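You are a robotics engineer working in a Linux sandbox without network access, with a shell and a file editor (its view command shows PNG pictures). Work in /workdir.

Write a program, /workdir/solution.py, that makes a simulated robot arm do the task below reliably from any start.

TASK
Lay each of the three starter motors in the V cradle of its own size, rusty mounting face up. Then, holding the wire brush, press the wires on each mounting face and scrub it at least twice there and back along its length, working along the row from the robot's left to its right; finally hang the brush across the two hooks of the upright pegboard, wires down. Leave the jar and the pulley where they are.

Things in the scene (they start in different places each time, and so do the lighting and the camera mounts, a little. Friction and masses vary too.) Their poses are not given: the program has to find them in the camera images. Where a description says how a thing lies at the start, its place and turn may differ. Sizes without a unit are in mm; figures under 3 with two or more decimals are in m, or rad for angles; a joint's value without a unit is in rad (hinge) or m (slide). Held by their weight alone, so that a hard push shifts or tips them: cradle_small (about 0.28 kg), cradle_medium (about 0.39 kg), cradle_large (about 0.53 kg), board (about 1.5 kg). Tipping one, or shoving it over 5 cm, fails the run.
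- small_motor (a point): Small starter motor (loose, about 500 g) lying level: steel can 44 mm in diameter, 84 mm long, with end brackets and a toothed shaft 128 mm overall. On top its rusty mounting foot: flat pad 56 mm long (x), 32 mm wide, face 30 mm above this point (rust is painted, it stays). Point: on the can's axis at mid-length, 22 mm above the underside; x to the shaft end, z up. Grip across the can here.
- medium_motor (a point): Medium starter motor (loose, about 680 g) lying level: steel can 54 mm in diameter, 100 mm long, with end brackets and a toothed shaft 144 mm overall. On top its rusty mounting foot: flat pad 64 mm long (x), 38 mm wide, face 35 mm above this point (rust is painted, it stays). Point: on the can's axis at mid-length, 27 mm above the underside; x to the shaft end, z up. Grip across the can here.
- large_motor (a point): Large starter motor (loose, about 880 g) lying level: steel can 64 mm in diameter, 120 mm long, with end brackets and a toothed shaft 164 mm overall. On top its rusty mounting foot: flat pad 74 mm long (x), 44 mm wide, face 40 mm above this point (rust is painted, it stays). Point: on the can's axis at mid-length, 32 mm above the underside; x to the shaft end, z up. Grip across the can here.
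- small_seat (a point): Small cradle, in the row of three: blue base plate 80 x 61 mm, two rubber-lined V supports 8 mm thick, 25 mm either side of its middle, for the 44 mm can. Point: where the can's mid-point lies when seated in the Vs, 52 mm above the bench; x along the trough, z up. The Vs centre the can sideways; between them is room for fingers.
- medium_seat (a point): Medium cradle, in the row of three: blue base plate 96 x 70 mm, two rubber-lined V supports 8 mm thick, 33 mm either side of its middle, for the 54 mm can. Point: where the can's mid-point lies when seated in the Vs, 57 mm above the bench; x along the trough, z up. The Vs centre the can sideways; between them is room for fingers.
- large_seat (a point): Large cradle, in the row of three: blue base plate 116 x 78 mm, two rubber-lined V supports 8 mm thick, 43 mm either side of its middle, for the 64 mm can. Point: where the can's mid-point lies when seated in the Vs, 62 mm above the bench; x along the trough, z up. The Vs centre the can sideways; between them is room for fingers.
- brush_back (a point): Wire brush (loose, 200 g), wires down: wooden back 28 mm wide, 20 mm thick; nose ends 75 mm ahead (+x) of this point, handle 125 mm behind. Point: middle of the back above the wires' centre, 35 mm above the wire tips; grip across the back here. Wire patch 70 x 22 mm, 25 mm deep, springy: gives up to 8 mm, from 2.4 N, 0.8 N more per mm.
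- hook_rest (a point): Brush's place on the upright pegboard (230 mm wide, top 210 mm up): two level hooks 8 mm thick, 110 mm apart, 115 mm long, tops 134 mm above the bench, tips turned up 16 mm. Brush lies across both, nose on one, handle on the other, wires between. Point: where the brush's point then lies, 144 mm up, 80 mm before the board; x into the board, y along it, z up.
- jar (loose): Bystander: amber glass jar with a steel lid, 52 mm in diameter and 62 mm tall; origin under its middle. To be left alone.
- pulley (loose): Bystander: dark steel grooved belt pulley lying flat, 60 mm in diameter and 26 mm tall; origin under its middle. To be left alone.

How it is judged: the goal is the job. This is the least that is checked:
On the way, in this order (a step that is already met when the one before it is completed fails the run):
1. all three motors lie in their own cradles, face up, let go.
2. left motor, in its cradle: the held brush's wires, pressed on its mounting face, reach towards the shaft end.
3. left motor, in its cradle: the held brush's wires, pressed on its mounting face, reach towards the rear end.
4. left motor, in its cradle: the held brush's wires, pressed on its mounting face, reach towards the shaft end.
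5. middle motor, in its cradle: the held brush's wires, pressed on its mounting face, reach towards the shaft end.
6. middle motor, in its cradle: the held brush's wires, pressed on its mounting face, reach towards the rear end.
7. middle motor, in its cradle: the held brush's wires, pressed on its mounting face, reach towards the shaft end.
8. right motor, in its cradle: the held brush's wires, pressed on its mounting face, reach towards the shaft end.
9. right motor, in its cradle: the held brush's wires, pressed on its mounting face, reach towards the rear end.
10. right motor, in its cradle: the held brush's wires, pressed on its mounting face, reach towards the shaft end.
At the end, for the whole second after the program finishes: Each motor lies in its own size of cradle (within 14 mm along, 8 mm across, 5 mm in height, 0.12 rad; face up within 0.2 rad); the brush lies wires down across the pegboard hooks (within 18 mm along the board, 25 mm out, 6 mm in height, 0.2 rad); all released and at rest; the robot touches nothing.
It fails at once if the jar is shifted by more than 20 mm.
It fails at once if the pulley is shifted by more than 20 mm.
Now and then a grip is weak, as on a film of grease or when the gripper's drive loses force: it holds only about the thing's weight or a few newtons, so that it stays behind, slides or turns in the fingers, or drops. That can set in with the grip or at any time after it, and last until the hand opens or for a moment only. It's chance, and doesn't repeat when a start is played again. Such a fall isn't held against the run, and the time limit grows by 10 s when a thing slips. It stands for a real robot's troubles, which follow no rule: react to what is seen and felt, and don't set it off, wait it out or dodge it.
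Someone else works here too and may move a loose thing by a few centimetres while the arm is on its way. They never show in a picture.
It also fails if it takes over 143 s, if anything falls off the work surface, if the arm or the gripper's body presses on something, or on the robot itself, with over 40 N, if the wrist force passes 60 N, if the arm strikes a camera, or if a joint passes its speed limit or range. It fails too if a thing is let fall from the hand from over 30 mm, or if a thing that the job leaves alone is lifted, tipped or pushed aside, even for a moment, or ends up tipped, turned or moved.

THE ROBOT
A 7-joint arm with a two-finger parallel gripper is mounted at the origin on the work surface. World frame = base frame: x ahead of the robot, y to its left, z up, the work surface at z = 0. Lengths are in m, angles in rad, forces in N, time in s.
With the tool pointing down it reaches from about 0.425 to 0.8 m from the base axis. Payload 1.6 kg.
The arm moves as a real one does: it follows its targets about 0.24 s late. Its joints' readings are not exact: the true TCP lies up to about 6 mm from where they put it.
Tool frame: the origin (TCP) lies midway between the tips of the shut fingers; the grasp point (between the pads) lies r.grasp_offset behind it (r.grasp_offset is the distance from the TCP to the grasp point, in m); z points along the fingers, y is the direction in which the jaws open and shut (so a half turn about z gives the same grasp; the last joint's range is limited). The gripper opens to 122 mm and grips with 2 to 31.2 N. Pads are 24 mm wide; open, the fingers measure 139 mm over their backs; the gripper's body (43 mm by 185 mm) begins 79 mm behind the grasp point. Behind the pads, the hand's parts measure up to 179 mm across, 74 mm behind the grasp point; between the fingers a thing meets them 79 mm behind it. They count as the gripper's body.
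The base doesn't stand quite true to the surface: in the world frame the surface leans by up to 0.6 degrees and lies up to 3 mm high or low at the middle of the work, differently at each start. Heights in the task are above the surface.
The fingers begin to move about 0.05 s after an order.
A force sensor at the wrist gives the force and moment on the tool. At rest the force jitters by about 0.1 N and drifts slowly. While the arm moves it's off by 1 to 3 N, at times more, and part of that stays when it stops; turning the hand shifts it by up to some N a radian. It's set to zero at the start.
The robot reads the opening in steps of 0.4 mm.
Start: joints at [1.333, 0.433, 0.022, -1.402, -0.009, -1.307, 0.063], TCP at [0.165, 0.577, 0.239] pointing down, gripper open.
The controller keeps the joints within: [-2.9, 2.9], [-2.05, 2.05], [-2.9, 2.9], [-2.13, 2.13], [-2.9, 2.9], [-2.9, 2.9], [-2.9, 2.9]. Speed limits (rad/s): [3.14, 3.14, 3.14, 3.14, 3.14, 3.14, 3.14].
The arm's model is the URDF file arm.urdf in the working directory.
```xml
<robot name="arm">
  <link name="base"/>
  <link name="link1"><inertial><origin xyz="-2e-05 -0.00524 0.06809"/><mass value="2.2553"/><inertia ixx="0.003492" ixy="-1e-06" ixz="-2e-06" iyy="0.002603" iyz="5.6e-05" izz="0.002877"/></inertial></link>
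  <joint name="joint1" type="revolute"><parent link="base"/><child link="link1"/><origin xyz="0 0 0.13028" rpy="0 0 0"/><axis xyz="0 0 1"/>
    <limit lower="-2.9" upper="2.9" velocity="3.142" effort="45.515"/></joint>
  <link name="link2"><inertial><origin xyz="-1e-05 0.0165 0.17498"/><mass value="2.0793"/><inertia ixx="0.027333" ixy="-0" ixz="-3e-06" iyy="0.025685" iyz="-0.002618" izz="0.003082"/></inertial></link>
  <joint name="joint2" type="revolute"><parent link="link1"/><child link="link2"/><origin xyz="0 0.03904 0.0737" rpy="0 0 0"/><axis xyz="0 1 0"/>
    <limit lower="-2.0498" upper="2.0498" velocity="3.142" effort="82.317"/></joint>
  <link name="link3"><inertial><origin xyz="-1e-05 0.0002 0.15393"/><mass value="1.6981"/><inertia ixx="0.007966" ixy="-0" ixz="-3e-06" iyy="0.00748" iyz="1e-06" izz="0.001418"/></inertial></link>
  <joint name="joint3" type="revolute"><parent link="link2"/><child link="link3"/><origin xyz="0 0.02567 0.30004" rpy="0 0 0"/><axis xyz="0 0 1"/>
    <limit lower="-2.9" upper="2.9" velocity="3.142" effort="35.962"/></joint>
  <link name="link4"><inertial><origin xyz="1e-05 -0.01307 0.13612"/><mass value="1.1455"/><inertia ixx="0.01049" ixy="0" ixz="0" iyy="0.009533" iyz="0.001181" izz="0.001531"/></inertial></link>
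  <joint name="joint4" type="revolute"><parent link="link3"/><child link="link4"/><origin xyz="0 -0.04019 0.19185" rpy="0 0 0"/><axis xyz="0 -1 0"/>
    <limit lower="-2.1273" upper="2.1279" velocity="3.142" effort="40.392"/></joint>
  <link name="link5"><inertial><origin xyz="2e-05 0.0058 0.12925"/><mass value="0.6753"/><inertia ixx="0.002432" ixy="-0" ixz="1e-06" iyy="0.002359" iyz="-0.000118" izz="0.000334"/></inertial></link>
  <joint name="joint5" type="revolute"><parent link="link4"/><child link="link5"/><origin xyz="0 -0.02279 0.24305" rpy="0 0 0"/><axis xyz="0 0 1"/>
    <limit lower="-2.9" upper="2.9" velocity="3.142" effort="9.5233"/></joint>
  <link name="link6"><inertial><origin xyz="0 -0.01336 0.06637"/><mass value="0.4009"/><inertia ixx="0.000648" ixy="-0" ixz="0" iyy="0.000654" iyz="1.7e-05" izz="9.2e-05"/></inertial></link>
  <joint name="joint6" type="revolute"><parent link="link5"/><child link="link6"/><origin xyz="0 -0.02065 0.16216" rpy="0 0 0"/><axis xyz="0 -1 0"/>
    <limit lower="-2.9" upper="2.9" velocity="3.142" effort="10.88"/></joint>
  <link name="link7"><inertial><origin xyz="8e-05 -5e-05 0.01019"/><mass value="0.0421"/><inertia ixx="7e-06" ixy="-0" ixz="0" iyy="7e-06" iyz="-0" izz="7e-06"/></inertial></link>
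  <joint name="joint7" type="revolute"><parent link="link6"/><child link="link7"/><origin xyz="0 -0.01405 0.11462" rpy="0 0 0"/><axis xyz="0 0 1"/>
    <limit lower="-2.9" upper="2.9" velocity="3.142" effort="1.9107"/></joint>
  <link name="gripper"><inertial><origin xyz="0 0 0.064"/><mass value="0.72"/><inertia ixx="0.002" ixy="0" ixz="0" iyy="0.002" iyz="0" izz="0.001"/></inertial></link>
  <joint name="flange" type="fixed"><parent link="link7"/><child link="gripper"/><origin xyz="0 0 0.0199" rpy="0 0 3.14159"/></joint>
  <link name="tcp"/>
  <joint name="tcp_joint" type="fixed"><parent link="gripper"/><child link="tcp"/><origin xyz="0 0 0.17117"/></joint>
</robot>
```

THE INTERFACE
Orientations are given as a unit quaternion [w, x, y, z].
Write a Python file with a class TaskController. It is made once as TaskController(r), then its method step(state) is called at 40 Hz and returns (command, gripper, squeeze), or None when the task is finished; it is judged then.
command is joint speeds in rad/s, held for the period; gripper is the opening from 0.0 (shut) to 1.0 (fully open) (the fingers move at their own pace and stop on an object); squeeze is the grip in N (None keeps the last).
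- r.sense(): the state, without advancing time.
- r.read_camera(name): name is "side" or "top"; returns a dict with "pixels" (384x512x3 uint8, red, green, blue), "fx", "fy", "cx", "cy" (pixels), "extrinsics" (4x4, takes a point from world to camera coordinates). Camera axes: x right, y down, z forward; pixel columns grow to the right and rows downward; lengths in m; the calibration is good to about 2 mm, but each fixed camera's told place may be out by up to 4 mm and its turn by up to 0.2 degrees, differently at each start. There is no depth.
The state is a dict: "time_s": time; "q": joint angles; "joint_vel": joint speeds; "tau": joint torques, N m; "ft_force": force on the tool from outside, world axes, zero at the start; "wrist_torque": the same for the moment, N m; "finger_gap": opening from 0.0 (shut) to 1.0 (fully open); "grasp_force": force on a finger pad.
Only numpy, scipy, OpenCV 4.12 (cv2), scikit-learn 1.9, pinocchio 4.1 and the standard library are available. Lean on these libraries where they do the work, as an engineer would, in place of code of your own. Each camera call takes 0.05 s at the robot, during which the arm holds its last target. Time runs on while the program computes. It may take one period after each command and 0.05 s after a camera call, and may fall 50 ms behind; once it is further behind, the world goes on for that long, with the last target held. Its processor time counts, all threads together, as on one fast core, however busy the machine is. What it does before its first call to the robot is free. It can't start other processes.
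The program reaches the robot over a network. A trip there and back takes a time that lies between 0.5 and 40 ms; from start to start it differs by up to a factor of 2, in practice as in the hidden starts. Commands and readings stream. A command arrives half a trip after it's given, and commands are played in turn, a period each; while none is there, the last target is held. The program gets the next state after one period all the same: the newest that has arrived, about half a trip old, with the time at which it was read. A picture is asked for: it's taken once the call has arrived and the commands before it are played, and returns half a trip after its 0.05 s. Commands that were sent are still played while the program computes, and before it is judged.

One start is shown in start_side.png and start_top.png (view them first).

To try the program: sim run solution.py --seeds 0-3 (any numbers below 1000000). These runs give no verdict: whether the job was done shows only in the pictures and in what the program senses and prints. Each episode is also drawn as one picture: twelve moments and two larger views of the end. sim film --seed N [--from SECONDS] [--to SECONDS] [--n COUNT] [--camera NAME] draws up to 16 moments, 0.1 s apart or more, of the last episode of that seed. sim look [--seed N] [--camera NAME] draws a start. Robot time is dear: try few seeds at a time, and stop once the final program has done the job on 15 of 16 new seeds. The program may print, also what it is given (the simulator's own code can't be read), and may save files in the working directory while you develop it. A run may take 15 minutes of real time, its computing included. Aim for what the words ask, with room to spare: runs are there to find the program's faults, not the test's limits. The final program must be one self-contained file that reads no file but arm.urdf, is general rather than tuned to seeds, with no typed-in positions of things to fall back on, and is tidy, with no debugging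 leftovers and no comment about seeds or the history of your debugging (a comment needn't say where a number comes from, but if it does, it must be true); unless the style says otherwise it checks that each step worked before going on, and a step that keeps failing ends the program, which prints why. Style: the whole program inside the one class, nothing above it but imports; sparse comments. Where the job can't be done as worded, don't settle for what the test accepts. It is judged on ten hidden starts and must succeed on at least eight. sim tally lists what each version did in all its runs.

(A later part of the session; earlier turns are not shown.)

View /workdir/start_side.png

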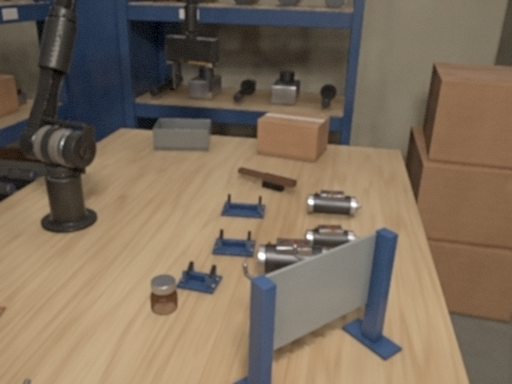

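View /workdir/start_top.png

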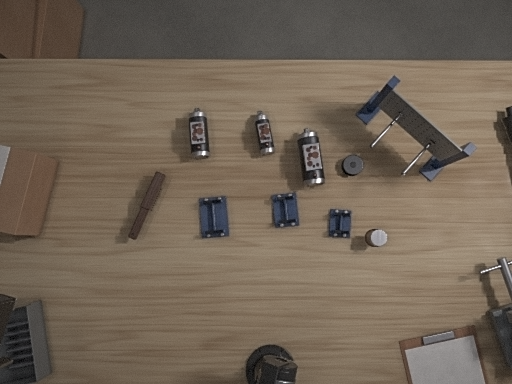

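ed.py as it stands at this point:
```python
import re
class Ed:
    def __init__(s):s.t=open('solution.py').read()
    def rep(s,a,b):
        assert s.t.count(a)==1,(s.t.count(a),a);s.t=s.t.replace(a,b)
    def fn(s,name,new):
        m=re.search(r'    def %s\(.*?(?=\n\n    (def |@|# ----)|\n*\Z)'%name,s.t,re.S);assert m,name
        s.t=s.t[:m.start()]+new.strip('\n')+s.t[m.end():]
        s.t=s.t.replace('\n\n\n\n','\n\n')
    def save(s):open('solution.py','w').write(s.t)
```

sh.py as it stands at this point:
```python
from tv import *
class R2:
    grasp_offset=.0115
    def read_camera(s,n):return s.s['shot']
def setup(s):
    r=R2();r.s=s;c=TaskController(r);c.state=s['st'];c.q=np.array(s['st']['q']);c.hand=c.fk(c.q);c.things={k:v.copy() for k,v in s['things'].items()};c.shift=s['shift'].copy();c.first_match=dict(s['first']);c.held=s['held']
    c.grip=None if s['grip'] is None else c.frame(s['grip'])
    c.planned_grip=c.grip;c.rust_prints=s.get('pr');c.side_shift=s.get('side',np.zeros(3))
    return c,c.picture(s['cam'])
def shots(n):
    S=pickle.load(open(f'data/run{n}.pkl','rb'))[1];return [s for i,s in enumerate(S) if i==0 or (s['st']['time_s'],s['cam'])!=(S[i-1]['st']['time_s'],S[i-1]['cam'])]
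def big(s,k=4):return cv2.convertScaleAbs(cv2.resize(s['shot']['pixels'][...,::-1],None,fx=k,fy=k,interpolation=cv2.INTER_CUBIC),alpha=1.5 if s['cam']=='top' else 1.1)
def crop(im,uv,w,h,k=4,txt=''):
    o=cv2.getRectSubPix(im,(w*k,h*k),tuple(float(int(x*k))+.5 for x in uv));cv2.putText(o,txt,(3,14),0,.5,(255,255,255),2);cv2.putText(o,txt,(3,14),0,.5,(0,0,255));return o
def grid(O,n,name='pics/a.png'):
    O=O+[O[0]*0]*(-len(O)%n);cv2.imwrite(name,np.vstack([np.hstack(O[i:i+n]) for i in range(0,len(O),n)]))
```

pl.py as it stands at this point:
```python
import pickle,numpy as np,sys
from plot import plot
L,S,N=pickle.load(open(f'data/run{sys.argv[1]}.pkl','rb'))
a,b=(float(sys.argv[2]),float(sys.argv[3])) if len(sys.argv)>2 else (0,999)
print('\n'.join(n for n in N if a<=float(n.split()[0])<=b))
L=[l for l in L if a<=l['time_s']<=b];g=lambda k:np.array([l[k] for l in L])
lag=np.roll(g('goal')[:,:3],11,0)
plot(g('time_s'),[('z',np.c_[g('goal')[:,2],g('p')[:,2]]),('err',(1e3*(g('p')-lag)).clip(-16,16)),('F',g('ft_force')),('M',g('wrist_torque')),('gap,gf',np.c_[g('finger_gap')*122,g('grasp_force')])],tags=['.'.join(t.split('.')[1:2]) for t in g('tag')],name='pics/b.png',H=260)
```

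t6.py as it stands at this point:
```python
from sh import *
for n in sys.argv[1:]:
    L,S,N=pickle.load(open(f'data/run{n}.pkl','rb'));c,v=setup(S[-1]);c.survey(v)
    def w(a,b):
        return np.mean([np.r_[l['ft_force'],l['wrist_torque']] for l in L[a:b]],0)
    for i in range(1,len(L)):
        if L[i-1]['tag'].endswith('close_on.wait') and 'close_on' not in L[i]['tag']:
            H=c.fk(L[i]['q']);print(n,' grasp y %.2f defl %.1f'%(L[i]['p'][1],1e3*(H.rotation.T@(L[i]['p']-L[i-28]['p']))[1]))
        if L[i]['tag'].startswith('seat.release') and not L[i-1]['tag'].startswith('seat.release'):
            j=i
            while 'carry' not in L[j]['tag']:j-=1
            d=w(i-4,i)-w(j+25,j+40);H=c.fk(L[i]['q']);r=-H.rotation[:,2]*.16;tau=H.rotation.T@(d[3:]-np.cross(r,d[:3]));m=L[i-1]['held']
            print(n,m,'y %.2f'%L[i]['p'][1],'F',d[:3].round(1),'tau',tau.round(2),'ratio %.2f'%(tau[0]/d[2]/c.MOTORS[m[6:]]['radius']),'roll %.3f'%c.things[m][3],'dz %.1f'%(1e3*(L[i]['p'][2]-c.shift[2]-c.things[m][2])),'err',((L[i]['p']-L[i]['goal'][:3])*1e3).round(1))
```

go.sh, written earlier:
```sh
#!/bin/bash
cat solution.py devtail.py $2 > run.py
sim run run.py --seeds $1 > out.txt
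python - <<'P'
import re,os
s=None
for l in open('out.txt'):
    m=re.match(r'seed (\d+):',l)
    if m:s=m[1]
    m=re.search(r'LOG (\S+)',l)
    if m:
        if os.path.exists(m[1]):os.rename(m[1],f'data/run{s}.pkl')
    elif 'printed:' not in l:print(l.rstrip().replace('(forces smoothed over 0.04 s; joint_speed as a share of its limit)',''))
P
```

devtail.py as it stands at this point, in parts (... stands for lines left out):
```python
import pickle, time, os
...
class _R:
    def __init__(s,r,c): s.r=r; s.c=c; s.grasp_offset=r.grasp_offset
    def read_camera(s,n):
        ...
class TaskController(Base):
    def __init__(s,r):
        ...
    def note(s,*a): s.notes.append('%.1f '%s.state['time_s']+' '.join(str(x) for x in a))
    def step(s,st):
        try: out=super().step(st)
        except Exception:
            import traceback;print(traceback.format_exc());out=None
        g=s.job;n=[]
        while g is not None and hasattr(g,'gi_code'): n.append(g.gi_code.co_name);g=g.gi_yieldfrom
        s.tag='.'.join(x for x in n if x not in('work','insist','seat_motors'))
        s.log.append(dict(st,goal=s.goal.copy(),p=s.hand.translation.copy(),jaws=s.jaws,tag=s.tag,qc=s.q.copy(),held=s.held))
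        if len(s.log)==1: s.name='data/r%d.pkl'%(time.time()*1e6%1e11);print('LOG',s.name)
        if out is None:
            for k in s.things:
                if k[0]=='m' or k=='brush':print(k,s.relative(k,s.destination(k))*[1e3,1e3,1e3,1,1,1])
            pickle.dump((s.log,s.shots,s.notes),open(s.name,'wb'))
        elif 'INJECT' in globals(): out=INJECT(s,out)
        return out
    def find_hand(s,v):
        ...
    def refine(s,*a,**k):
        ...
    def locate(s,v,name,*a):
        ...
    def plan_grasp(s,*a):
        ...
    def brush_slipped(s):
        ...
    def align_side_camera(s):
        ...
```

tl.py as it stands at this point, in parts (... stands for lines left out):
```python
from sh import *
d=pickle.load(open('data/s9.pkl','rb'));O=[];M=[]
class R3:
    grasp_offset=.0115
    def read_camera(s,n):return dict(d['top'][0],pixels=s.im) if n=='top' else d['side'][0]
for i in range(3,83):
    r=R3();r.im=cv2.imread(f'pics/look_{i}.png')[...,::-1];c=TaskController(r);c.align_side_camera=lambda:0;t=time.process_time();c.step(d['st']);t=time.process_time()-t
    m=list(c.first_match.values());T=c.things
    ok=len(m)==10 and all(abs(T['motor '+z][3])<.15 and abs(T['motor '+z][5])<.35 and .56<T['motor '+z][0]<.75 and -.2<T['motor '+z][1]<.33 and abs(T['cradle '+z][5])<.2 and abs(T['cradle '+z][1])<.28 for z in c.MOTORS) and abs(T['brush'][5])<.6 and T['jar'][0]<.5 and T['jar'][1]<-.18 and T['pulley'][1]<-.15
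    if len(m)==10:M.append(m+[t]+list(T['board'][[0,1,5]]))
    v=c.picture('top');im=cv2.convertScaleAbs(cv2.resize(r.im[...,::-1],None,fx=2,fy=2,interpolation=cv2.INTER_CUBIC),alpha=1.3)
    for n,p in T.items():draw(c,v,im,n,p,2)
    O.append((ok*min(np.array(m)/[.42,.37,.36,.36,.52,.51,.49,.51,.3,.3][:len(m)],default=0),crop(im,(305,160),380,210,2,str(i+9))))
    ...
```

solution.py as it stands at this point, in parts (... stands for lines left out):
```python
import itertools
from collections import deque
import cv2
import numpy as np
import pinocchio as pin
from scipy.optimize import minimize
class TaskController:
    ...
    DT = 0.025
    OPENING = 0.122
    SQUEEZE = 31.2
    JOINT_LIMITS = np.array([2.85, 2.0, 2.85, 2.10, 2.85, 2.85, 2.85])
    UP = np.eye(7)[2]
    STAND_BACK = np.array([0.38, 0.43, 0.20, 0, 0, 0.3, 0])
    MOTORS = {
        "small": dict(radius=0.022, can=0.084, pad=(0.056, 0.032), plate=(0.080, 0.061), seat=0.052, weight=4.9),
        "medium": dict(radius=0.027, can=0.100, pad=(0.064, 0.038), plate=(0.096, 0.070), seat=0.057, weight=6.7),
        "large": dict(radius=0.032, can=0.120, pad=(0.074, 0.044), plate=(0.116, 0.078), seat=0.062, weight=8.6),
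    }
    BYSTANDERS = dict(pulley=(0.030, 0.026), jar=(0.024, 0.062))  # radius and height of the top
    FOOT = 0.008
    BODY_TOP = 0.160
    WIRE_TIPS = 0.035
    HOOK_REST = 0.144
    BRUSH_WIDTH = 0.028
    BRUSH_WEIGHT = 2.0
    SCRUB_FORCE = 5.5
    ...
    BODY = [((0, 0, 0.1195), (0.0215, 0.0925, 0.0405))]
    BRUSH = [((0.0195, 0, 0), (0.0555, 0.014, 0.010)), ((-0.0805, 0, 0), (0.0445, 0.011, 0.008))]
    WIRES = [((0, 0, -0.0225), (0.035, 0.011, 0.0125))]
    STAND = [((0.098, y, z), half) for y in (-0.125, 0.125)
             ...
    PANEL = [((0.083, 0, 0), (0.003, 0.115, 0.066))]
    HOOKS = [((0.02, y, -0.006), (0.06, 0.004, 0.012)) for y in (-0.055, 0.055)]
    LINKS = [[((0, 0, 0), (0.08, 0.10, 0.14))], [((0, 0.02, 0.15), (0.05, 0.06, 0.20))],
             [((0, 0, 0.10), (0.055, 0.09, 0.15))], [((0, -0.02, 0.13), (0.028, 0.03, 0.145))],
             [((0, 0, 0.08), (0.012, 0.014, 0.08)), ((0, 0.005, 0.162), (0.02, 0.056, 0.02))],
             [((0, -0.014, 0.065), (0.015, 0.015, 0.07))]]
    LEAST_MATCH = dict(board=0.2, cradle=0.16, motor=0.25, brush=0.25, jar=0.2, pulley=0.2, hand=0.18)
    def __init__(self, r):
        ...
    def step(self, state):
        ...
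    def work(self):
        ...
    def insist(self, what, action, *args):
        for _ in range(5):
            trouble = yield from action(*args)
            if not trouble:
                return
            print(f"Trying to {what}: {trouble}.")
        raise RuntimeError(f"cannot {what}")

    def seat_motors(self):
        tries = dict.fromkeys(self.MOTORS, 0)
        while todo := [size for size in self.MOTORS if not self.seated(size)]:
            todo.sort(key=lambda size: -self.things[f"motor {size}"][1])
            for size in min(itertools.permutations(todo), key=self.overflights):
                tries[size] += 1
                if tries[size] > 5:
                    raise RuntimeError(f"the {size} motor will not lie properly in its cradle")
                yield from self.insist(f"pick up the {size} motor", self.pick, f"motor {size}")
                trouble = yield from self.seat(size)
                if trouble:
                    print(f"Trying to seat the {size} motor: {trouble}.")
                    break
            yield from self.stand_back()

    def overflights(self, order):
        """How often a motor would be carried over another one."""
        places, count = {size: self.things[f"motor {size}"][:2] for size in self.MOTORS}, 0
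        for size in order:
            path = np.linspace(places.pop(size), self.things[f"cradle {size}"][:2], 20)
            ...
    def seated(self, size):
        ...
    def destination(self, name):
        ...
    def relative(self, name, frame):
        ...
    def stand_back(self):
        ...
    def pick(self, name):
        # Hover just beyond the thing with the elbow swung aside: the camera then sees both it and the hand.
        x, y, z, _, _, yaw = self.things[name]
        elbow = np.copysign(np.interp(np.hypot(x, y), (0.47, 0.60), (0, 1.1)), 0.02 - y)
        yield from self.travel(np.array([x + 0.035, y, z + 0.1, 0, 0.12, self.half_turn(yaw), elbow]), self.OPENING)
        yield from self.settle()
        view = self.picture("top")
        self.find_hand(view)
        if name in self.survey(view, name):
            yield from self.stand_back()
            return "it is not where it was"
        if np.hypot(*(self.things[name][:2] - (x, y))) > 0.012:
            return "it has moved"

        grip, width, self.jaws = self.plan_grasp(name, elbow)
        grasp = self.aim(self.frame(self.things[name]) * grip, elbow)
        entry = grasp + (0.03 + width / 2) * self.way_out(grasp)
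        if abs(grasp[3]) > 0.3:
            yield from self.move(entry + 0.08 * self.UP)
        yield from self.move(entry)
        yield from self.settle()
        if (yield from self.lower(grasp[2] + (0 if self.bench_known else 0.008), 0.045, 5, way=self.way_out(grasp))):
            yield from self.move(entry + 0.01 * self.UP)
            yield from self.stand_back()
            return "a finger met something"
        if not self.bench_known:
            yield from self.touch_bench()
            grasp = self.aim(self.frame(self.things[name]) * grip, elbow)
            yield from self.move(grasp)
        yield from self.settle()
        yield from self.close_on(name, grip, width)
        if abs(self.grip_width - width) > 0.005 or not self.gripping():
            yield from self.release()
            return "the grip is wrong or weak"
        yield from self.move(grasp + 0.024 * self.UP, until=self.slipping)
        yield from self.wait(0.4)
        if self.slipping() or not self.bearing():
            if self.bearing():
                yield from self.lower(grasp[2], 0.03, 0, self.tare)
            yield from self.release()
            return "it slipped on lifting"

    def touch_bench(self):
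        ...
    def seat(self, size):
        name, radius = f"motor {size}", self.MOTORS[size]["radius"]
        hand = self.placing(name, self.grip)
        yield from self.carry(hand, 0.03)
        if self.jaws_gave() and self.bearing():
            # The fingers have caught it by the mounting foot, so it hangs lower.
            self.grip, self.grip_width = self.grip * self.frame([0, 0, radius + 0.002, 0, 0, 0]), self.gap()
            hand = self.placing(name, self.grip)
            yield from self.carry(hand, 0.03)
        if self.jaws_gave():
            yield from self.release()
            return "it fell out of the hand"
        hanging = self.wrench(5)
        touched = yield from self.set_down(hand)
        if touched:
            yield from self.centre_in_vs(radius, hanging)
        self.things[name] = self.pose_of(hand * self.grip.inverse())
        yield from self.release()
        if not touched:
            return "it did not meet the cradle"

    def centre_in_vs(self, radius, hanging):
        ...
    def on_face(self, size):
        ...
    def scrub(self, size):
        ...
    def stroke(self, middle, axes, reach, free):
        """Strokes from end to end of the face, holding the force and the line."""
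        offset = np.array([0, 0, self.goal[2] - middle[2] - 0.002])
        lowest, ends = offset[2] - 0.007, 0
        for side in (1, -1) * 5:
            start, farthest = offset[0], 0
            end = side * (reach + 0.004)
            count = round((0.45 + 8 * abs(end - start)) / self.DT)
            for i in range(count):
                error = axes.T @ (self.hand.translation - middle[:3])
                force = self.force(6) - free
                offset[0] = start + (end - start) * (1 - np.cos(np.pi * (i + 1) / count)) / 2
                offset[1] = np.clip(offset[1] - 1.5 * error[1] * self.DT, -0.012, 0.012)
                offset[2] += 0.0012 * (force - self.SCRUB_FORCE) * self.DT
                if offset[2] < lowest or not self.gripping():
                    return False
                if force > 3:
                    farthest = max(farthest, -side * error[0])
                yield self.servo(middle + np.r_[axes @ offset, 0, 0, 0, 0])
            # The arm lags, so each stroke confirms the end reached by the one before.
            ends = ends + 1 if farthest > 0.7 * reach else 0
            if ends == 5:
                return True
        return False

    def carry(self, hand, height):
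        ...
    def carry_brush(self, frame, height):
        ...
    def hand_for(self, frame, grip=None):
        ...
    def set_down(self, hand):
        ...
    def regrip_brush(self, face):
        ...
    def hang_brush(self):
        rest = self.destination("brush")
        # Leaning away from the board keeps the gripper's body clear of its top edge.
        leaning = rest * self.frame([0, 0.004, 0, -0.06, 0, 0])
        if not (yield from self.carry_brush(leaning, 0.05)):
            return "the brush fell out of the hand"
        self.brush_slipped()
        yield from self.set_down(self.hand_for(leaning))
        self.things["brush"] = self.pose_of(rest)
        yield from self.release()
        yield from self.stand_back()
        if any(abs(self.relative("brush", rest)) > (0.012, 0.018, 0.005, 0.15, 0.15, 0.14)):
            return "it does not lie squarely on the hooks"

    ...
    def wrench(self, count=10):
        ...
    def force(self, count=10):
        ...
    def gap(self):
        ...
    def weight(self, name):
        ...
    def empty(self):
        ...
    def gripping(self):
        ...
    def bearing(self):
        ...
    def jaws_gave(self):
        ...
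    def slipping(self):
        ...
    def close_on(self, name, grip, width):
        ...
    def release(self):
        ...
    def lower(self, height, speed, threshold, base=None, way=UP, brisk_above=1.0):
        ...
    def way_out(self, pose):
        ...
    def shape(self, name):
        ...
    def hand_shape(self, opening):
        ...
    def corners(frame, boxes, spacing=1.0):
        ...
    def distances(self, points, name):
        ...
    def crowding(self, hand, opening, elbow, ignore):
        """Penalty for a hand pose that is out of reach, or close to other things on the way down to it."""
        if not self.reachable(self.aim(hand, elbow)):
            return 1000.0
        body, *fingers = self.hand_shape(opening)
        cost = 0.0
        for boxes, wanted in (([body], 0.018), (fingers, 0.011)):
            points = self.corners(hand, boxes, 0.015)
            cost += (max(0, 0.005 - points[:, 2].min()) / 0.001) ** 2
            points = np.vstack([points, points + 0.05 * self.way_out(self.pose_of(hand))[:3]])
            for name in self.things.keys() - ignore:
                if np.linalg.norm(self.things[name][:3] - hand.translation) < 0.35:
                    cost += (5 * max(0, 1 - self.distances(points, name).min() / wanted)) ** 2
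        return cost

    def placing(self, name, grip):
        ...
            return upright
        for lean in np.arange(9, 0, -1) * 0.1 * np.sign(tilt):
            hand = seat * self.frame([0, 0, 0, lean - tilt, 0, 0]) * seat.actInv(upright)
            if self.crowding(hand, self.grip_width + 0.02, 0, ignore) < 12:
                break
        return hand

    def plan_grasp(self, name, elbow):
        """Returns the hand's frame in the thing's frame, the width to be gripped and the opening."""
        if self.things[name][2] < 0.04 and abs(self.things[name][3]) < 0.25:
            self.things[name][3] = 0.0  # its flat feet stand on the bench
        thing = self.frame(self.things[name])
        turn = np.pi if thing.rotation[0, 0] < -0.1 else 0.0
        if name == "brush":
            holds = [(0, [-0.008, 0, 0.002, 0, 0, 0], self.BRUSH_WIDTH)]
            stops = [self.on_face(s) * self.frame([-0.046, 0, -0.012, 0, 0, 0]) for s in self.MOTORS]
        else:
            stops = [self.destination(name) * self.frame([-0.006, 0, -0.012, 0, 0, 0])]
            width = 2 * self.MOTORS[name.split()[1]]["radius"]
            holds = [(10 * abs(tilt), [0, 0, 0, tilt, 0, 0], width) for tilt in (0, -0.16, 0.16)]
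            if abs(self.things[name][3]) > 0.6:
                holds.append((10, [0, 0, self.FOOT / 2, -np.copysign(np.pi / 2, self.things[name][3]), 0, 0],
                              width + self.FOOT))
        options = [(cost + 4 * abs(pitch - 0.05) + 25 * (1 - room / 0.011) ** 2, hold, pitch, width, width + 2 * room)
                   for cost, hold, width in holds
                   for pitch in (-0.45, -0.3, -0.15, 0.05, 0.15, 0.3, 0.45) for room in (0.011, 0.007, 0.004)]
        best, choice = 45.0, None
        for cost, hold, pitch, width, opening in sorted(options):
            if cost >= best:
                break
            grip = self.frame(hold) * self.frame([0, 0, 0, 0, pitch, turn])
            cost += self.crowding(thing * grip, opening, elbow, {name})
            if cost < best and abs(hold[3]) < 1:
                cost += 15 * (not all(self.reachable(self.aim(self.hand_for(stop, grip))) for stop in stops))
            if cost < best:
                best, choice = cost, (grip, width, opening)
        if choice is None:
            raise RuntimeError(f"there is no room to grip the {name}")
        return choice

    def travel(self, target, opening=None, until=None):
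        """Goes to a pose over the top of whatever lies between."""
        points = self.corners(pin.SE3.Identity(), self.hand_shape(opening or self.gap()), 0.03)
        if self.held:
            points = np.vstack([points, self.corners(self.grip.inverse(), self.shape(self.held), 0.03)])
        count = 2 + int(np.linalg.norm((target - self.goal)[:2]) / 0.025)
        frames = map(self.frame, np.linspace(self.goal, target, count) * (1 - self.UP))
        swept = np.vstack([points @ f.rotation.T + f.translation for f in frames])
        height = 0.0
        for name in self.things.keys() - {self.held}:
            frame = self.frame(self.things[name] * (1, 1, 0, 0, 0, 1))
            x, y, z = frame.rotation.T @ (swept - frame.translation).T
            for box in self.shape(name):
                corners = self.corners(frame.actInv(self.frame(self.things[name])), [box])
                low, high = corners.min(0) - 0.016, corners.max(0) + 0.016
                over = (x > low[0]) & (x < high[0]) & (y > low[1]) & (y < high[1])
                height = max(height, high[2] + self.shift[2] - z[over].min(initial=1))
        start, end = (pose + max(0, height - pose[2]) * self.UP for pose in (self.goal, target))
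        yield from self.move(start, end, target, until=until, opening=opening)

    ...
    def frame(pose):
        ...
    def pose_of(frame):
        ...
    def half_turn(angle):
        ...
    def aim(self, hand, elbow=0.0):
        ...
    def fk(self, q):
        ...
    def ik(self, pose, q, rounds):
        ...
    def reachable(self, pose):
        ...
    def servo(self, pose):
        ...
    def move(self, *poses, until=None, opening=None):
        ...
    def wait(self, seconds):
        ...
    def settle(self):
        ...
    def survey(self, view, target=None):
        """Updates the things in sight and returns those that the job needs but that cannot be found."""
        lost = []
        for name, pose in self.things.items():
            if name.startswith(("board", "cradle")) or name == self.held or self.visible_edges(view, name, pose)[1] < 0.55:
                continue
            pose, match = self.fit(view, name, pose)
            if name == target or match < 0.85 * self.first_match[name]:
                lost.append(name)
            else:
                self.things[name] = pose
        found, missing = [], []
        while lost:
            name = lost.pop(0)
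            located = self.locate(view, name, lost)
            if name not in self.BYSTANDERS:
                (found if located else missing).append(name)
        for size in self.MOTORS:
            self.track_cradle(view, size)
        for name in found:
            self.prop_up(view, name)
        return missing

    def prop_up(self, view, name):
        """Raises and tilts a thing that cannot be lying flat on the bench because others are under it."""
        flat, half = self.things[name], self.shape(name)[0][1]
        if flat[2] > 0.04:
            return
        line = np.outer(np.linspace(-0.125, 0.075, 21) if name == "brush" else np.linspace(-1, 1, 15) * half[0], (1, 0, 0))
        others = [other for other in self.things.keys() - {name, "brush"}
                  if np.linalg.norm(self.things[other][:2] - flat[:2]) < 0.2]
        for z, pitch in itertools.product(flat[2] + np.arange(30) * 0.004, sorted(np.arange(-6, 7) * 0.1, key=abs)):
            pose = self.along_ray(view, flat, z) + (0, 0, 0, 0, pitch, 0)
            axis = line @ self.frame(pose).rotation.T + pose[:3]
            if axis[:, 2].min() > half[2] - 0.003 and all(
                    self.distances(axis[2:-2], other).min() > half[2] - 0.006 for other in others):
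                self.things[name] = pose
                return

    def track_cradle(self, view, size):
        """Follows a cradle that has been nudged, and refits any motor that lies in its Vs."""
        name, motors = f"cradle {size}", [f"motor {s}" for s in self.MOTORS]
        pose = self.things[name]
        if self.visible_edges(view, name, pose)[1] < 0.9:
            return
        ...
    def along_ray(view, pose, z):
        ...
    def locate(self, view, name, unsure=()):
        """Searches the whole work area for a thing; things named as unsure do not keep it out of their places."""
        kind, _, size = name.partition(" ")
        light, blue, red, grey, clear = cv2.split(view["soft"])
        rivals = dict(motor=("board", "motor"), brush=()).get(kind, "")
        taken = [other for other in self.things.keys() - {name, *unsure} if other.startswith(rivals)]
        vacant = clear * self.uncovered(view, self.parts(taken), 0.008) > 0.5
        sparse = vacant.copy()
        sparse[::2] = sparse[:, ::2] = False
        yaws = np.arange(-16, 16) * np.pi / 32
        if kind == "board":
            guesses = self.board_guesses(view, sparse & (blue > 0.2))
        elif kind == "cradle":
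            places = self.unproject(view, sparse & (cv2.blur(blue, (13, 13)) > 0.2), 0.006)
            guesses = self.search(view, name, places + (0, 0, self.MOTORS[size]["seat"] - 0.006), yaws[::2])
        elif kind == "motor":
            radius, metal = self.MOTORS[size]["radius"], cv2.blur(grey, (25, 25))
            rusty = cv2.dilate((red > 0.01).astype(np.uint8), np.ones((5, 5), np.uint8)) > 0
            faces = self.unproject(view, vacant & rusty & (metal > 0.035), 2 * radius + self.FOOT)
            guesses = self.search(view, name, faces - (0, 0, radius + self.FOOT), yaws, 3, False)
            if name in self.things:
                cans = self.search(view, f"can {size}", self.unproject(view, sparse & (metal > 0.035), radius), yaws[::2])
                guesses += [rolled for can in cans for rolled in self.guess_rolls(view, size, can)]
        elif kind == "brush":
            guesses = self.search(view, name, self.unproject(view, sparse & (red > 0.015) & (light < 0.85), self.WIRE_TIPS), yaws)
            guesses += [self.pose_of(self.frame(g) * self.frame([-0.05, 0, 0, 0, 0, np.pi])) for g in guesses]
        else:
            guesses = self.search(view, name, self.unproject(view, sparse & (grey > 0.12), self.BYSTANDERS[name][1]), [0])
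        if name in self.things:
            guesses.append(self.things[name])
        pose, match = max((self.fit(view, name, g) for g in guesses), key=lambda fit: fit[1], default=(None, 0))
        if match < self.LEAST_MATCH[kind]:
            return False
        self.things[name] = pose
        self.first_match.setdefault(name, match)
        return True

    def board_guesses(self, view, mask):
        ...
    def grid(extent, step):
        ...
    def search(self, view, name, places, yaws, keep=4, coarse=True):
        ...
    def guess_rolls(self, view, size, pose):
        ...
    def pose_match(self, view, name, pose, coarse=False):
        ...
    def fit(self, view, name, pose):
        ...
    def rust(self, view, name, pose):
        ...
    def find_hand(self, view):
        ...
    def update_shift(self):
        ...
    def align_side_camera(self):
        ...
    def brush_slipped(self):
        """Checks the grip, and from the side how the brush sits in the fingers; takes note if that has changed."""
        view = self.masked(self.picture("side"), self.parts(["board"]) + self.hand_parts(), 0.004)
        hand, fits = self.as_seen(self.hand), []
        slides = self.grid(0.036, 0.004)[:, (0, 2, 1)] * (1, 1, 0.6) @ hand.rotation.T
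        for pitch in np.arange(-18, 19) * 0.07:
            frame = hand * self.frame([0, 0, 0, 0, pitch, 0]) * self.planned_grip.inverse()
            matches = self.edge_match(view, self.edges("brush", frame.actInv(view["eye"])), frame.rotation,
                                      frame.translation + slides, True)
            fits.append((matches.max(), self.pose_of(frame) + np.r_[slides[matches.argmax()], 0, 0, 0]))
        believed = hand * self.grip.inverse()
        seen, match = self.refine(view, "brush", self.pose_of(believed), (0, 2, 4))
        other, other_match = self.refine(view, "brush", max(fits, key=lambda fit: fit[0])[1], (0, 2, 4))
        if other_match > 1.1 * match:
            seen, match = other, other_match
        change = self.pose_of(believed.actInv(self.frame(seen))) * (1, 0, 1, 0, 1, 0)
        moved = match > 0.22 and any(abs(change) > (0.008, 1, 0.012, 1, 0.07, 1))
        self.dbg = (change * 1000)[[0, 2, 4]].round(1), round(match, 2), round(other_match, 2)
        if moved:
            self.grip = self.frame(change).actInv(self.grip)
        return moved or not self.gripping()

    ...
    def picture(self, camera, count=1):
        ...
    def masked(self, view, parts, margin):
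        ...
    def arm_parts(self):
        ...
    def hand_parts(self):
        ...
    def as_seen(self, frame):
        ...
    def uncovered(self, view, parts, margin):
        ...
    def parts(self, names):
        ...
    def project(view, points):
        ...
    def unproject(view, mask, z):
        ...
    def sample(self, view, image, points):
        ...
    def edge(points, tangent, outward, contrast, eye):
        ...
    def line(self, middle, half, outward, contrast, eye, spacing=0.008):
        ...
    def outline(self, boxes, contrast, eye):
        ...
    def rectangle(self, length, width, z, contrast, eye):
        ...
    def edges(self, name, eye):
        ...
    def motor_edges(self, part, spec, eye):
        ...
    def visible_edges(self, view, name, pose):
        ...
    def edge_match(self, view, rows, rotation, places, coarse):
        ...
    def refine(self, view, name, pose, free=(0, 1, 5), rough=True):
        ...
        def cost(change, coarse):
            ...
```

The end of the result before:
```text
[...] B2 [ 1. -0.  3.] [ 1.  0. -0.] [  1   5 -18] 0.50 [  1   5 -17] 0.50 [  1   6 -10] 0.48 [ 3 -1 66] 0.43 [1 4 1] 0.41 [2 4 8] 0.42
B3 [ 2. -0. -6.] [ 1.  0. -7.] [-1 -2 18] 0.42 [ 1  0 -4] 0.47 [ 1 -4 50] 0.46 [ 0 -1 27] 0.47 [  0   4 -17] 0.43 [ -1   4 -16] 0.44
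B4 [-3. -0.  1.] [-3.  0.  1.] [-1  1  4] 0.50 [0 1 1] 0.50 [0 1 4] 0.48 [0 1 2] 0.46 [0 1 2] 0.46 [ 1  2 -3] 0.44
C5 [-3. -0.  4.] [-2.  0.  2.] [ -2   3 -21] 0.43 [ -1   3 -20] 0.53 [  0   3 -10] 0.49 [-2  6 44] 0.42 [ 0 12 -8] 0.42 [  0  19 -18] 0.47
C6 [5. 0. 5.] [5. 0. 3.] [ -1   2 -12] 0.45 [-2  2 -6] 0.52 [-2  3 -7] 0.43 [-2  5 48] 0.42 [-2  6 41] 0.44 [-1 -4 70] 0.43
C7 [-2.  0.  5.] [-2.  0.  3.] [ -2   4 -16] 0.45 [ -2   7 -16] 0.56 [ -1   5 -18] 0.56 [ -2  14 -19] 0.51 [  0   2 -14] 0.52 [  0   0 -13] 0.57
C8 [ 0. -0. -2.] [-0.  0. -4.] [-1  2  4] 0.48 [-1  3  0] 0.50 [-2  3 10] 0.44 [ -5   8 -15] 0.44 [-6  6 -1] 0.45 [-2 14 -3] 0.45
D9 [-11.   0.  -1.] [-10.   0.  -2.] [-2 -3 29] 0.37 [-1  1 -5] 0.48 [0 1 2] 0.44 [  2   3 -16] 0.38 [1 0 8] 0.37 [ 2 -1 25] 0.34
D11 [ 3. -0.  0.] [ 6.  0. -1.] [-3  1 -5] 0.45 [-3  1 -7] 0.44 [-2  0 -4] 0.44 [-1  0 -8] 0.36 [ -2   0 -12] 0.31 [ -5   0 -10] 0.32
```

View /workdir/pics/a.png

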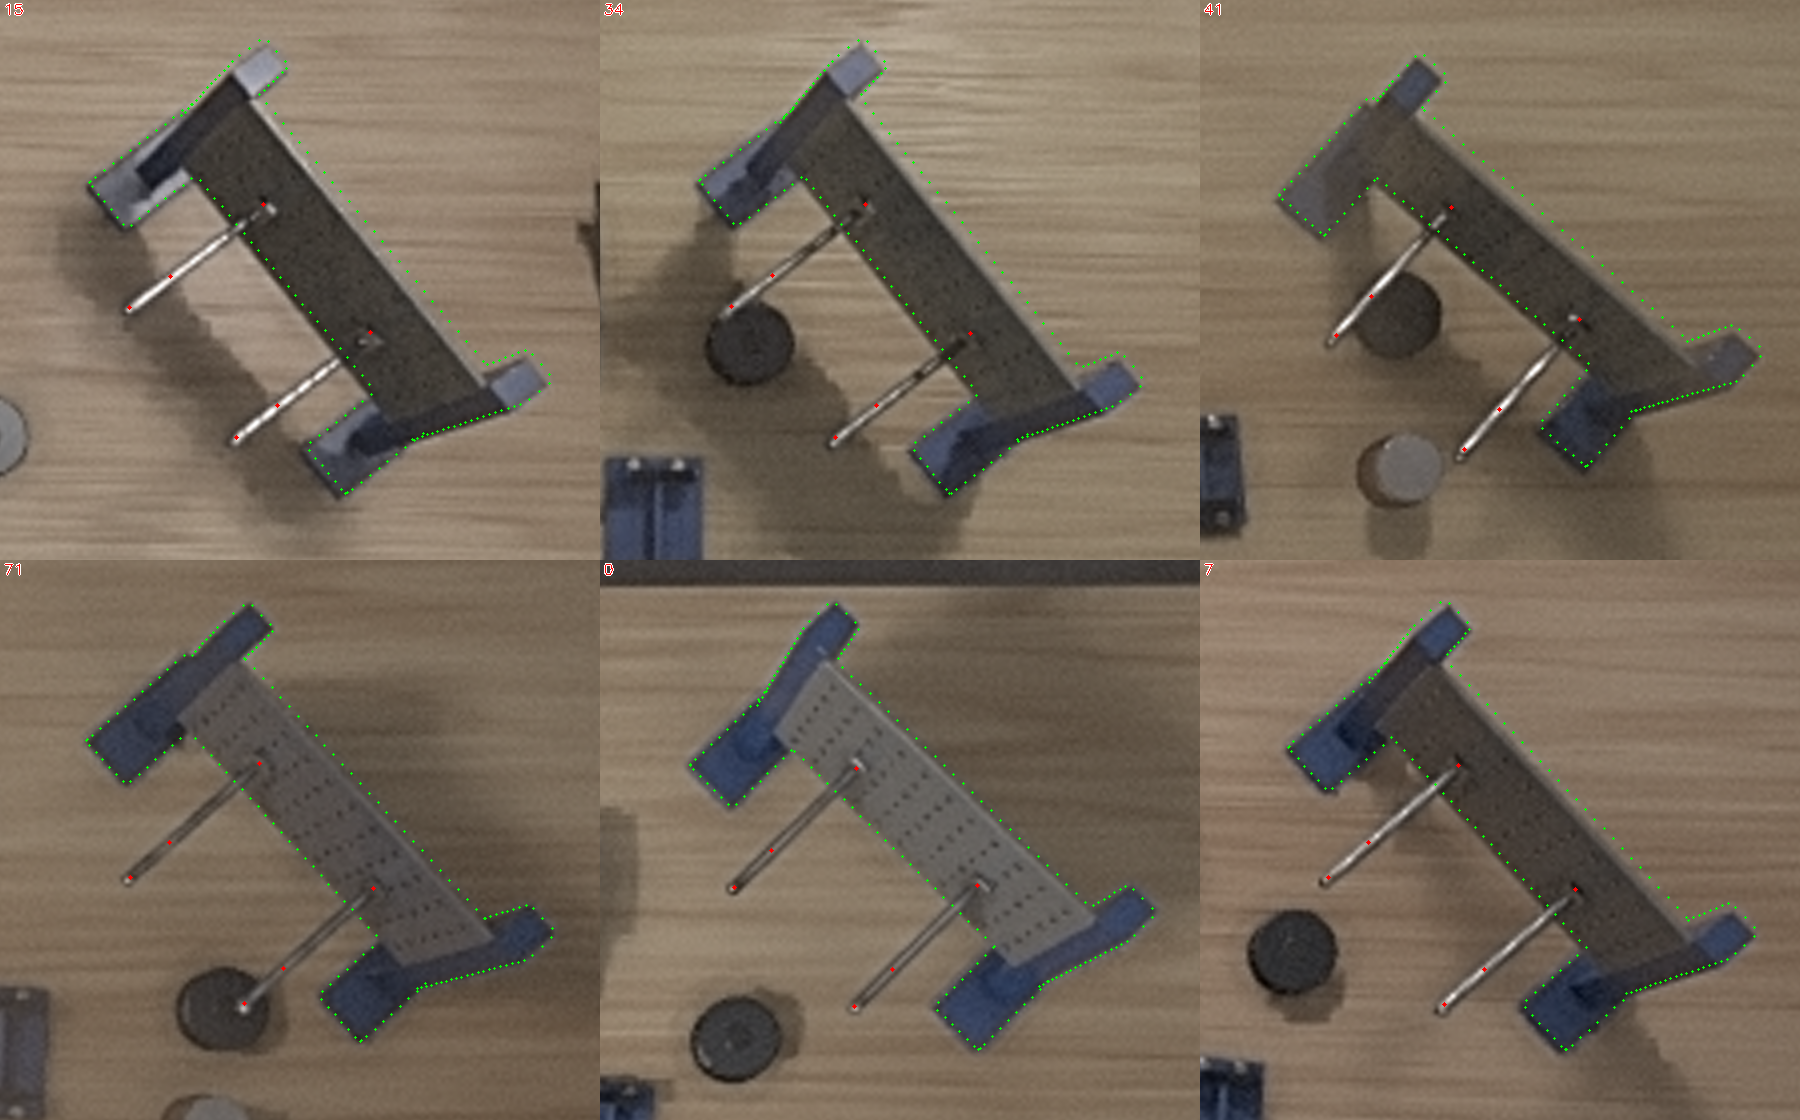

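```bash
cd /workdir; cat > e8.py <<'E'
from ed import Ed
e=Ed()
e.fn('seat_motors','''
    def seat_motors(self):
        tries = dict.fromkeys(self.MOTORS, 0)
        while todo := self.unseated():
            hemmed_in = [size for size in todo if self.plan_grasp(f"motor {size}")[0] > 40]
            size = min(itertools.permutations(todo), key=lambda order: (order[0] in hemmed_in, self.overflights(order)))[0]
            tries[size] += 1
            if tries[size] > 6:
                raise RuntimeError(f"cannot seat the {size} motor")
            trouble = (yield from self.pick(f"motor {size}")) or (yield from self.seat(size))
            if trouble:
                print(f"Trying to seat the {size} motor: {trouble}.")
            elif not self.unseated() or size in self.unseated():
                yield from self.stand_back()
''')
e.fn('seated','''
    def unseated(self):
        limits = (0.009, 0.006, 0.004, 0.125, 0.1, 0.09)
        return [size for size in sorted(self.MOTORS, key=lambda s: -self.things[f"motor {s}"][1])
                if any(abs(self.misplacement(f"motor {size}")) > limits)]
''')
e.fn('relative','''
    def misplacement(self, name):
        error = self.pose_of(self.destination(name).actInv(self.frame(self.things[name])))
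        return np.r_[error[:5], self.half_turn(error[5])]
''')
e.rep('self.relative("brush", rest)','self.misplacement("brush")')
e.rep("""        elbow = np.copysign(np.interp(np.hypot(x, y), (0.47, 0.60), (0, 1.1)), 0.02 - y)
        yield from self.travel(np.array([x + 0.035, y, z + 0.1, 0, 0.12, self.half_turn(yaw), elbow]), self.OPENING)
""","""        elbow = self.elbow_for(name)
        hover = np.array([x + 0.035, y, z + 0.1, 0, 0.12, self.half_turn(yaw), elbow])
        hover[2] = max(hover[2], self.clear_height(hover, hover, self.OPENING))
        yield from self.travel(hover, self.OPENING)
""")
e.rep("""        grip, width, self.jaws = self.plan_grasp(name, elbow)
""","""        _, grip, width, opening = self.plan_grasp(name)
        if grip is None:
            return "there is no room to grip it"
""")
e.rep("""        if abs(grasp[3]) > 0.3:
            yield from self.move(entry + 0.08 * self.UP)
        yield from self.move(entry)
""","""        yield from self.travel(entry, opening)
""")
e.rep("    def plan_grasp(self, name, elbow):\n        \"\"\"Returns the hand's","""    def elbow_for(self, name):
        x, y = self.things[name][:2]
        return np.copysign(np.interp(np.hypot(x, y), (0.47, 0.60), (0, 1.1)), 0.02 - y)

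    def plan_grasp(self, name):
        \"\"\"Returns a cost, the hand's""")
e.rep("best, choice = 45.0, None","best = (80.0, None, None, None)")
e.rep("if cost >= best:","if cost >= best[0]:");e.rep("if cost < best and","if cost < best[0] and")
e.rep("opening, elbow, {name})","opening, self.elbow_for(name), {name})")
e.rep("""            if cost < best:
                best, choice = cost, (grip, width, opening)
        if choice is None:
            raise RuntimeError(f"there is no room to grip the {name}")
        return choice
""","""            if cost < best[0]:
                best = (cost, grip, width, opening)
        return best
""")
e.rep("""        if self.things[name][2] < 0.04 and abs(self.things[name][3]) < 0.25:
            self.things[name][3] = 0.0  # its flat feet stand on the bench
""","")
e.rep("points = np.vstack([points, points + 0.05 * self.way_out(self.pose_of(hand))[:3]])","points = np.vstack([points, points + 0.05 * self.way_out(self.pose_of(hand))[:3], points + (0, 0, 0.04)])")
e.rep("""                    cost += (5 * max(0, 1 - self.distances(points, name).min() / wanted)) ** 2
""","""                    room = self.distances(points, name).min()
                    cost += 25 * max(0, 1 - room / wanted) ** 2 + 25 * (room < 0.001)
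""")
e.rep("""        \"\"\"Goes to a pose over the top of whatever lies between.\"\"\"
        points = self.corners(pin.SE3.Identity(), self.hand_shape(opening or self.gap()), 0.03)""","""        \"\"\"Goes to a pose over the top of whatever lies between.\"\"\"
        height = self.clear_height(self.goal, target, opening or self.gap())
        start, end = (pose + max(0, height - pose[2]) * self.UP for pose in (self.goal, target))
        yield from self.move(start, end, target, until=until, opening=opening)

    def clear_height(self, start, end, opening):
        points = self.corners(pin.SE3.Identity(), self.hand_shape(opening), 0.03)""")
e.rep("(target - self.goal)[:2]) / 0.025","(end - start)[:2]) / 0.025 + abs(end - start)[3:6].max() / 0.2");e.rep("np.linspace(self.goal, target, count)","np.linspace(start, end, count)")
e.rep("""initial=1))
        start, end = (pose + max(0, height - pose[2]) * self.UP for pose in (self.goal, target))
        yield from self.move(start, end, target, until=until, opening=opening)
""","""initial=1))
        return height
""")
e.rep("""            yield from self.release()
            return "it fell out""","""            yield from self.release()
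            yield from self.stand_back()
            return "it fell out""")
e.rep("""        if not touched:
            return""","""        if not touched:
            yield from self.stand_back()
            return""")
e.rep("""            if name.startswith(("board", "cradle")) or name == self.held or self.visible_edges(view, name, pose)[1] < 0.55:
                continue
""","""            put_away = target and name != target and name.startswith("motor") and pose[2] > 0.04
            if name.startswith(("board", "cradle")) or put_away or self.visible_edges(view, name, pose)[1] < 0.55:
                continue
""")
e.rep("""np.pi])) for g in guesses]
""","""np.pi])) for g in guesses]
            if name in self.things and self.things[name][2] > 0.1:
                raised = [self.along_ray(view, g, self.things[name][2]) for g in guesses]
                guesses = [r if np.linalg.norm((r - self.things[name])[:2]) < 0.09 else g for r, g in zip(raised, guesses)]
""")
e.fn('prop_up','''
    def prop_up(self, view, name):
        """Raises and tilts a thing that cannot be lying flat on the bench because others are under it."""
        flat = self.things[name]
        if flat[2] > 0.04:
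            return
        boxes = self.shape(name) if name == "brush" else self.shape(name)[:1]
        spine = np.vstack([centre + np.outer(np.linspace(-0.75, 0.75, 9), (half[0], 0, 0)) for centre, half in boxes])
        girth = np.repeat([min(half) for _, half in boxes], 9)
        others = [other for other in self.things.keys() - {name} if other.startswith(("motor", "cradle"))]
        for z, pitch in itertools.product(flat[2] + np.arange(30) * 0.004, sorted(np.arange(-6, 7) * 0.1, key=abs)):
            pose = self.along_ray(view, flat, z) + (0, 0, 0, 0, pitch, 0)
            points = spine @ self.frame(pose).rotation.T + pose[:3]
            if all(points[:, 2] > girth - 0.003) and all(all(self.distances(points, o) > girth - 0.006) for o in others):
                self.things[name] = pose
                return
''')
e.rep("lowest, ends = offset[2] - 0.007, 0","lowest, highest, ends = offset[2] - 0.0045, offset[2] + 0.0015, 0")
e.rep("offset[2] += 0.0012 * (force - self.SCRUB_FORCE) * self.DT","offset[2] = min(offset[2] + 0.0012 * (force - self.SCRUB_FORCE) * self.DT, highest)")
e.rep('''self.pose_of(believed), (0, 2, 4))''','''self.pose_of(believed), (0, 2, 4), False)''')
e.rep("(0.008, 1, 0.012, 1, 0.07, 1)","(0.008, 1, 0.012, 1, 0.08, 1)")
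e.save()
E
python e8.py; sed -i 's/s.relative(k,s.destination(k))/s.misplacement(k)/; s/s.note(.grasp.,a\[0\],s.pose_of(o\[0\]),np.array(o\[1:\]),/o[0]>.5 and s.note("grasp",a[0],round(o[0],1),o[1] and s.pose_of(o[1]),np.array(o[2:]),/' devtail.py
cat > tg.py <<'E'
from sh import *
d=pickle.load(open('data/s9.pkl','rb'))
class R3:
    grasp_offset=.0115
    def read_camera(s,n):return dict(d['top'][0],pixels=s.im) if n=='top' else d['side'][0]
for i in range(3,83):
    r=R3();r.im=cv2.imread(f'pics/look_{i}.png')[...,::-1];c=TaskController(r);c.align_side_camera=lambda:0;c.step(d['st'])
    for n in ['motor '+z for z in c.MOTORS]+['brush']:
        if n=='brush':
            for z in c.MOTORS:c.things['motor '+z]=c.things['cradle '+z].copy()
        t=time.process_time();o=c.plan_grasp(n)
        if o[0]>3:
            H=c.frame(c.things[n])*o[1];b,*f=c.hand_shape(o[3])
            print(i+9,n,c.things[n][:2],round(o[0],1),c.pose_of(o[1])[3:],round(o[3]-o[2],3),[min((round(float(c.distances(c.corners(H,x,.005),k).min()*1e3)),k) for k in c.things if k!=n) for x in([b],f)],round(time.process_time()-t,2))
E
OMP_NUM_THREADS=1 python tg.py
```

```text
19 brush [0.388 0.271] 13.5 [0.   0.15 0.  ] 0.022 [(5, 'motor large'), (16, 'cradle large')] 0.03
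32 motor medium [ 0.624 -0.139] 3.8 [-0.177  0.444 -0.077] 0.022 [(20, 'board'), (34, 'pulley')] 0.05
55 motor small [ 0.642 -0.146] 12.1 [0.   0.45 0.  ] 0.022 [(6, 'board'), (24, 'pulley')] 0.13
67 motor small [ 0.575 -0.123] 20.1 [-0.16   0.049 -0.008] 0.022 [(4, 'board'), (44, 'pulley')] 0.1
70 motor medium [ 0.666 -0.09 ] 3.2 [-0.162  0.148 -0.024] 0.022 [(14, 'board'), (55, 'motor small')] 0.05
```

```bash
cd /workdir; cat > e9.py <<'E'
from ed import Ed
e=Ed()
e.rep("holds = [(0, [-0.008, 0, 0.002, 0, 0, 0], self.BRUSH_WIDTH)]","holds = [(cost, [-0.008, 0, z, 0, 0, 0], self.BRUSH_WIDTH) for cost, z in ((0, 0.002), (3, 0.007))]")
e.rep("for tilt in (0, -0.16, 0.16)]","for tilt in (0, -0.1, 0.1, -0.2, 0.2)]")
e.rep("(-0.45, -0.3, -0.15, 0.05, 0.15, 0.3, 0.45)","(-0.3, -0.15, -0.05, 0.05, 0.15, 0.3, 0.45, 0.6)")
e.rep("cost += 15 * (not","cost += 45 * (not")
e.save()
E
python e9.py; cp inj0.py inj.py; cat >> inj.py <<'E'
PLAN=lambda g:[]
_seat=TaskController.seat
def seat(s,size):
    if hasattr(s,'tipped'): return (yield from _seat(s,size))
    s.tipped=1;p=s.goal.copy();p[2]=.058+s.shift[2];p[6]=0
    yield from s.move(p+.03*s.UP); p=p.copy();p[3]=-1.0*np.sign(p[1]-.0);p[1]+=.03*np.sign(p[1])
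    yield from s.move(p+.03*s.UP,p); yield from s.wait(.6)
    s.full_width+=.02; yield from s.release(); yield from s.stand_back(); return 'TIPPED'
TaskController.seat=seat
_of=TaskController.overflights
TaskController.overflights=lambda s,o:_of(s,o) if hasattr(s,'tipped') else 0
E
./go.sh 12,15 inj.py; for s in 12 15; do cp data/run$s.pkl data/runE$s.pkl; python pl.py $s | grep -v 'shift\|inhand'; done
```

```text
seed 12: stopped at 143.01 s: out of time (143.01 s, 7.12 s of it while the program computed)
  peaks : {'wrist_N': 10.01, 'joint_speed': 0.61}
    plan []
    Trying to seat the small motor: TIPPED.
seed 15: ran (105.47 s, 4.17 s of it while the program computed)
  peaks : {'wrist_N': 8.59, 'joint_speed': 0.54}
    plan []
    Trying to seat the large motor: TIPPED.
    Done: motors seated and scrubbed, brush on its hooks.
    motor large [ 2.751  0.     0.    -0.002  0.     0.   ]
    motor medium [ 1.994  0.     0.     0.055 -0.     0.   ]
    motor small [ 0.639 -0.     0.     0.003  0.     0.   ]
    brush [ 1.532  5.905  0.     0.    -0.     0.014]
seed 12 drawn, picture: /workdir/pics/film_35_12.png
seed 15 drawn, picture: /workdir/pics/film_35_15.png
2 run
0.0 locate board False None 
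0.0 side [-0.  0. -6.] 0.4140510698614559
4.5 locate motor large True [0.631 0.238 0.032 0.    0.    0.131] moved 0.1
19.1 locate motor large True [0.633 0.253 0.032 0.    0.    0.275] moved 0.2
34.0 locate motor small True [ 0.644  0.054  0.022  0.     0.    -0.056] moved 0.2
46.6 locate motor medium True [ 0.626 -0.104  0.027 -0.     0.    -0.112] moved 0.3
59.6 locate brush True [ 0.438  0.287  0.035  0.     0.    -0.142] moved 0.5
/workdir/plot.py:4: RuntimeWarning: invalid value encountered in divide
  O=[];t=np.array(t);X=(50+(t-t[0])/(t[-1]-t[0])*(W-60)).astype(int)
/workdir/plot.py:4: RuntimeWarning: invalid value encountered in cast
  O=[];t=np.array(t);X=(50+(t-t[0])/(t[-1]-t[0])*(W-60)).astype(int)
```

View /workdir/pics/film_35_12.png

```bash
cd /workdir; sed -i "s/        if out is None:/        if st['time_s']>141: print('HARNESS: nearly out of time');out=None\n        if out is None:/" devtail.py; sim film --seed 12 --from 16 --to 112 --n 16 --camera top; python t6.py E15; python pl.py E15 17 62 >/dev/null
```

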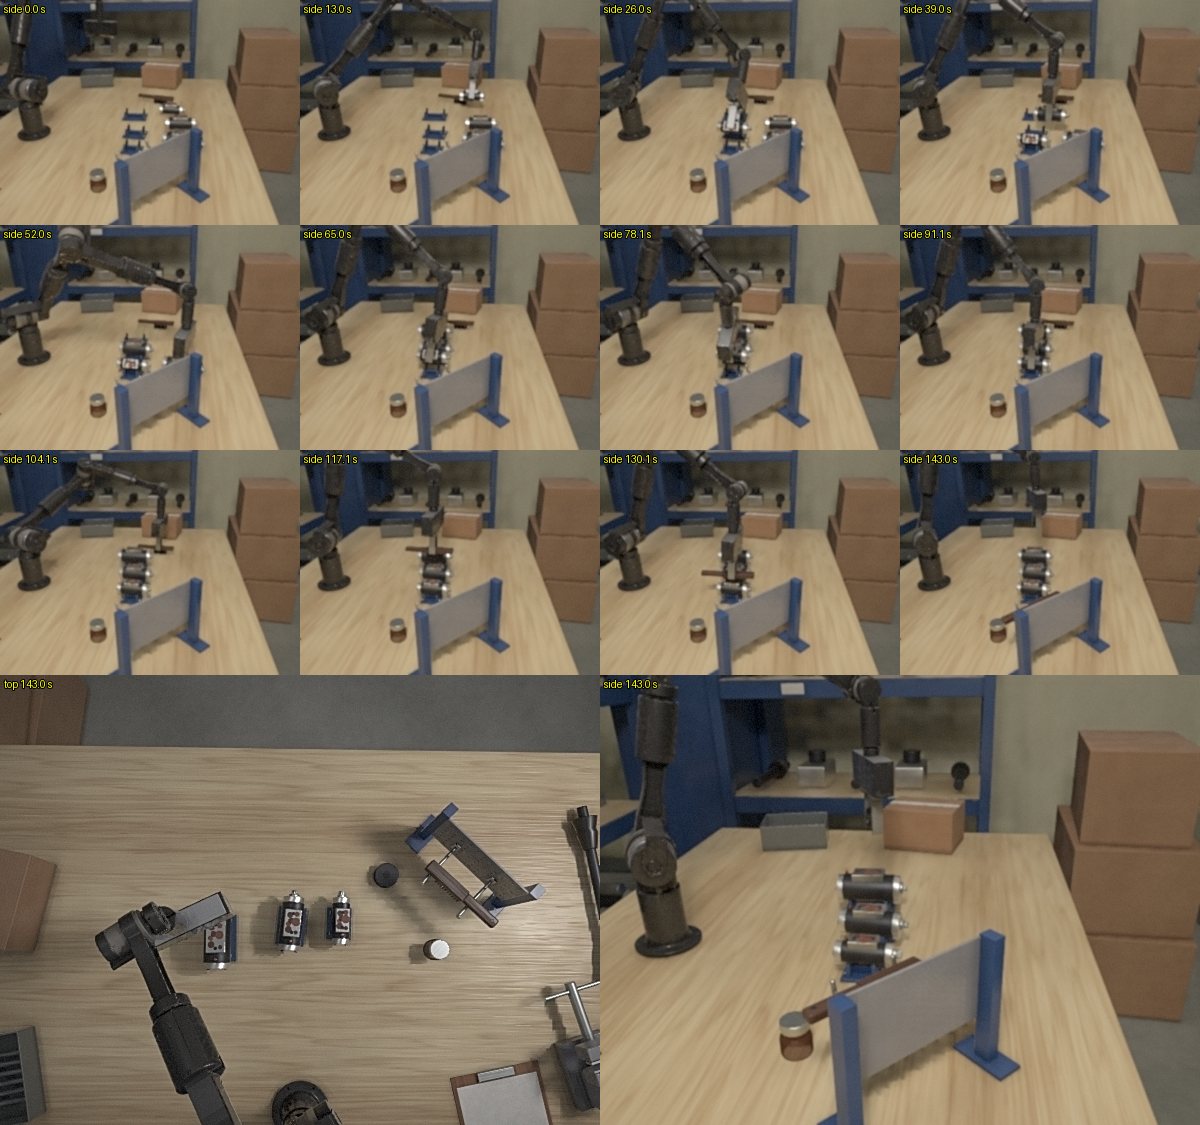

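```text
picture: /workdir/pics/part_1_12.png
E15  grasp y 0.23 defl -0.4
E15 motor large y 0.26 F [ 0.2 -0.3 -4.5] tau [ 0.74 -0.06  0.06] ratio -5.13 roll 0.002 dz -3.7 err [0.1 0.1 0.3]
E15  grasp y 0.25 defl 0.1
E15  grasp y 0.05 defl 0.1
E15  grasp y -0.11 defl -1.0
E15  grasp y 0.28 defl 0.2
```

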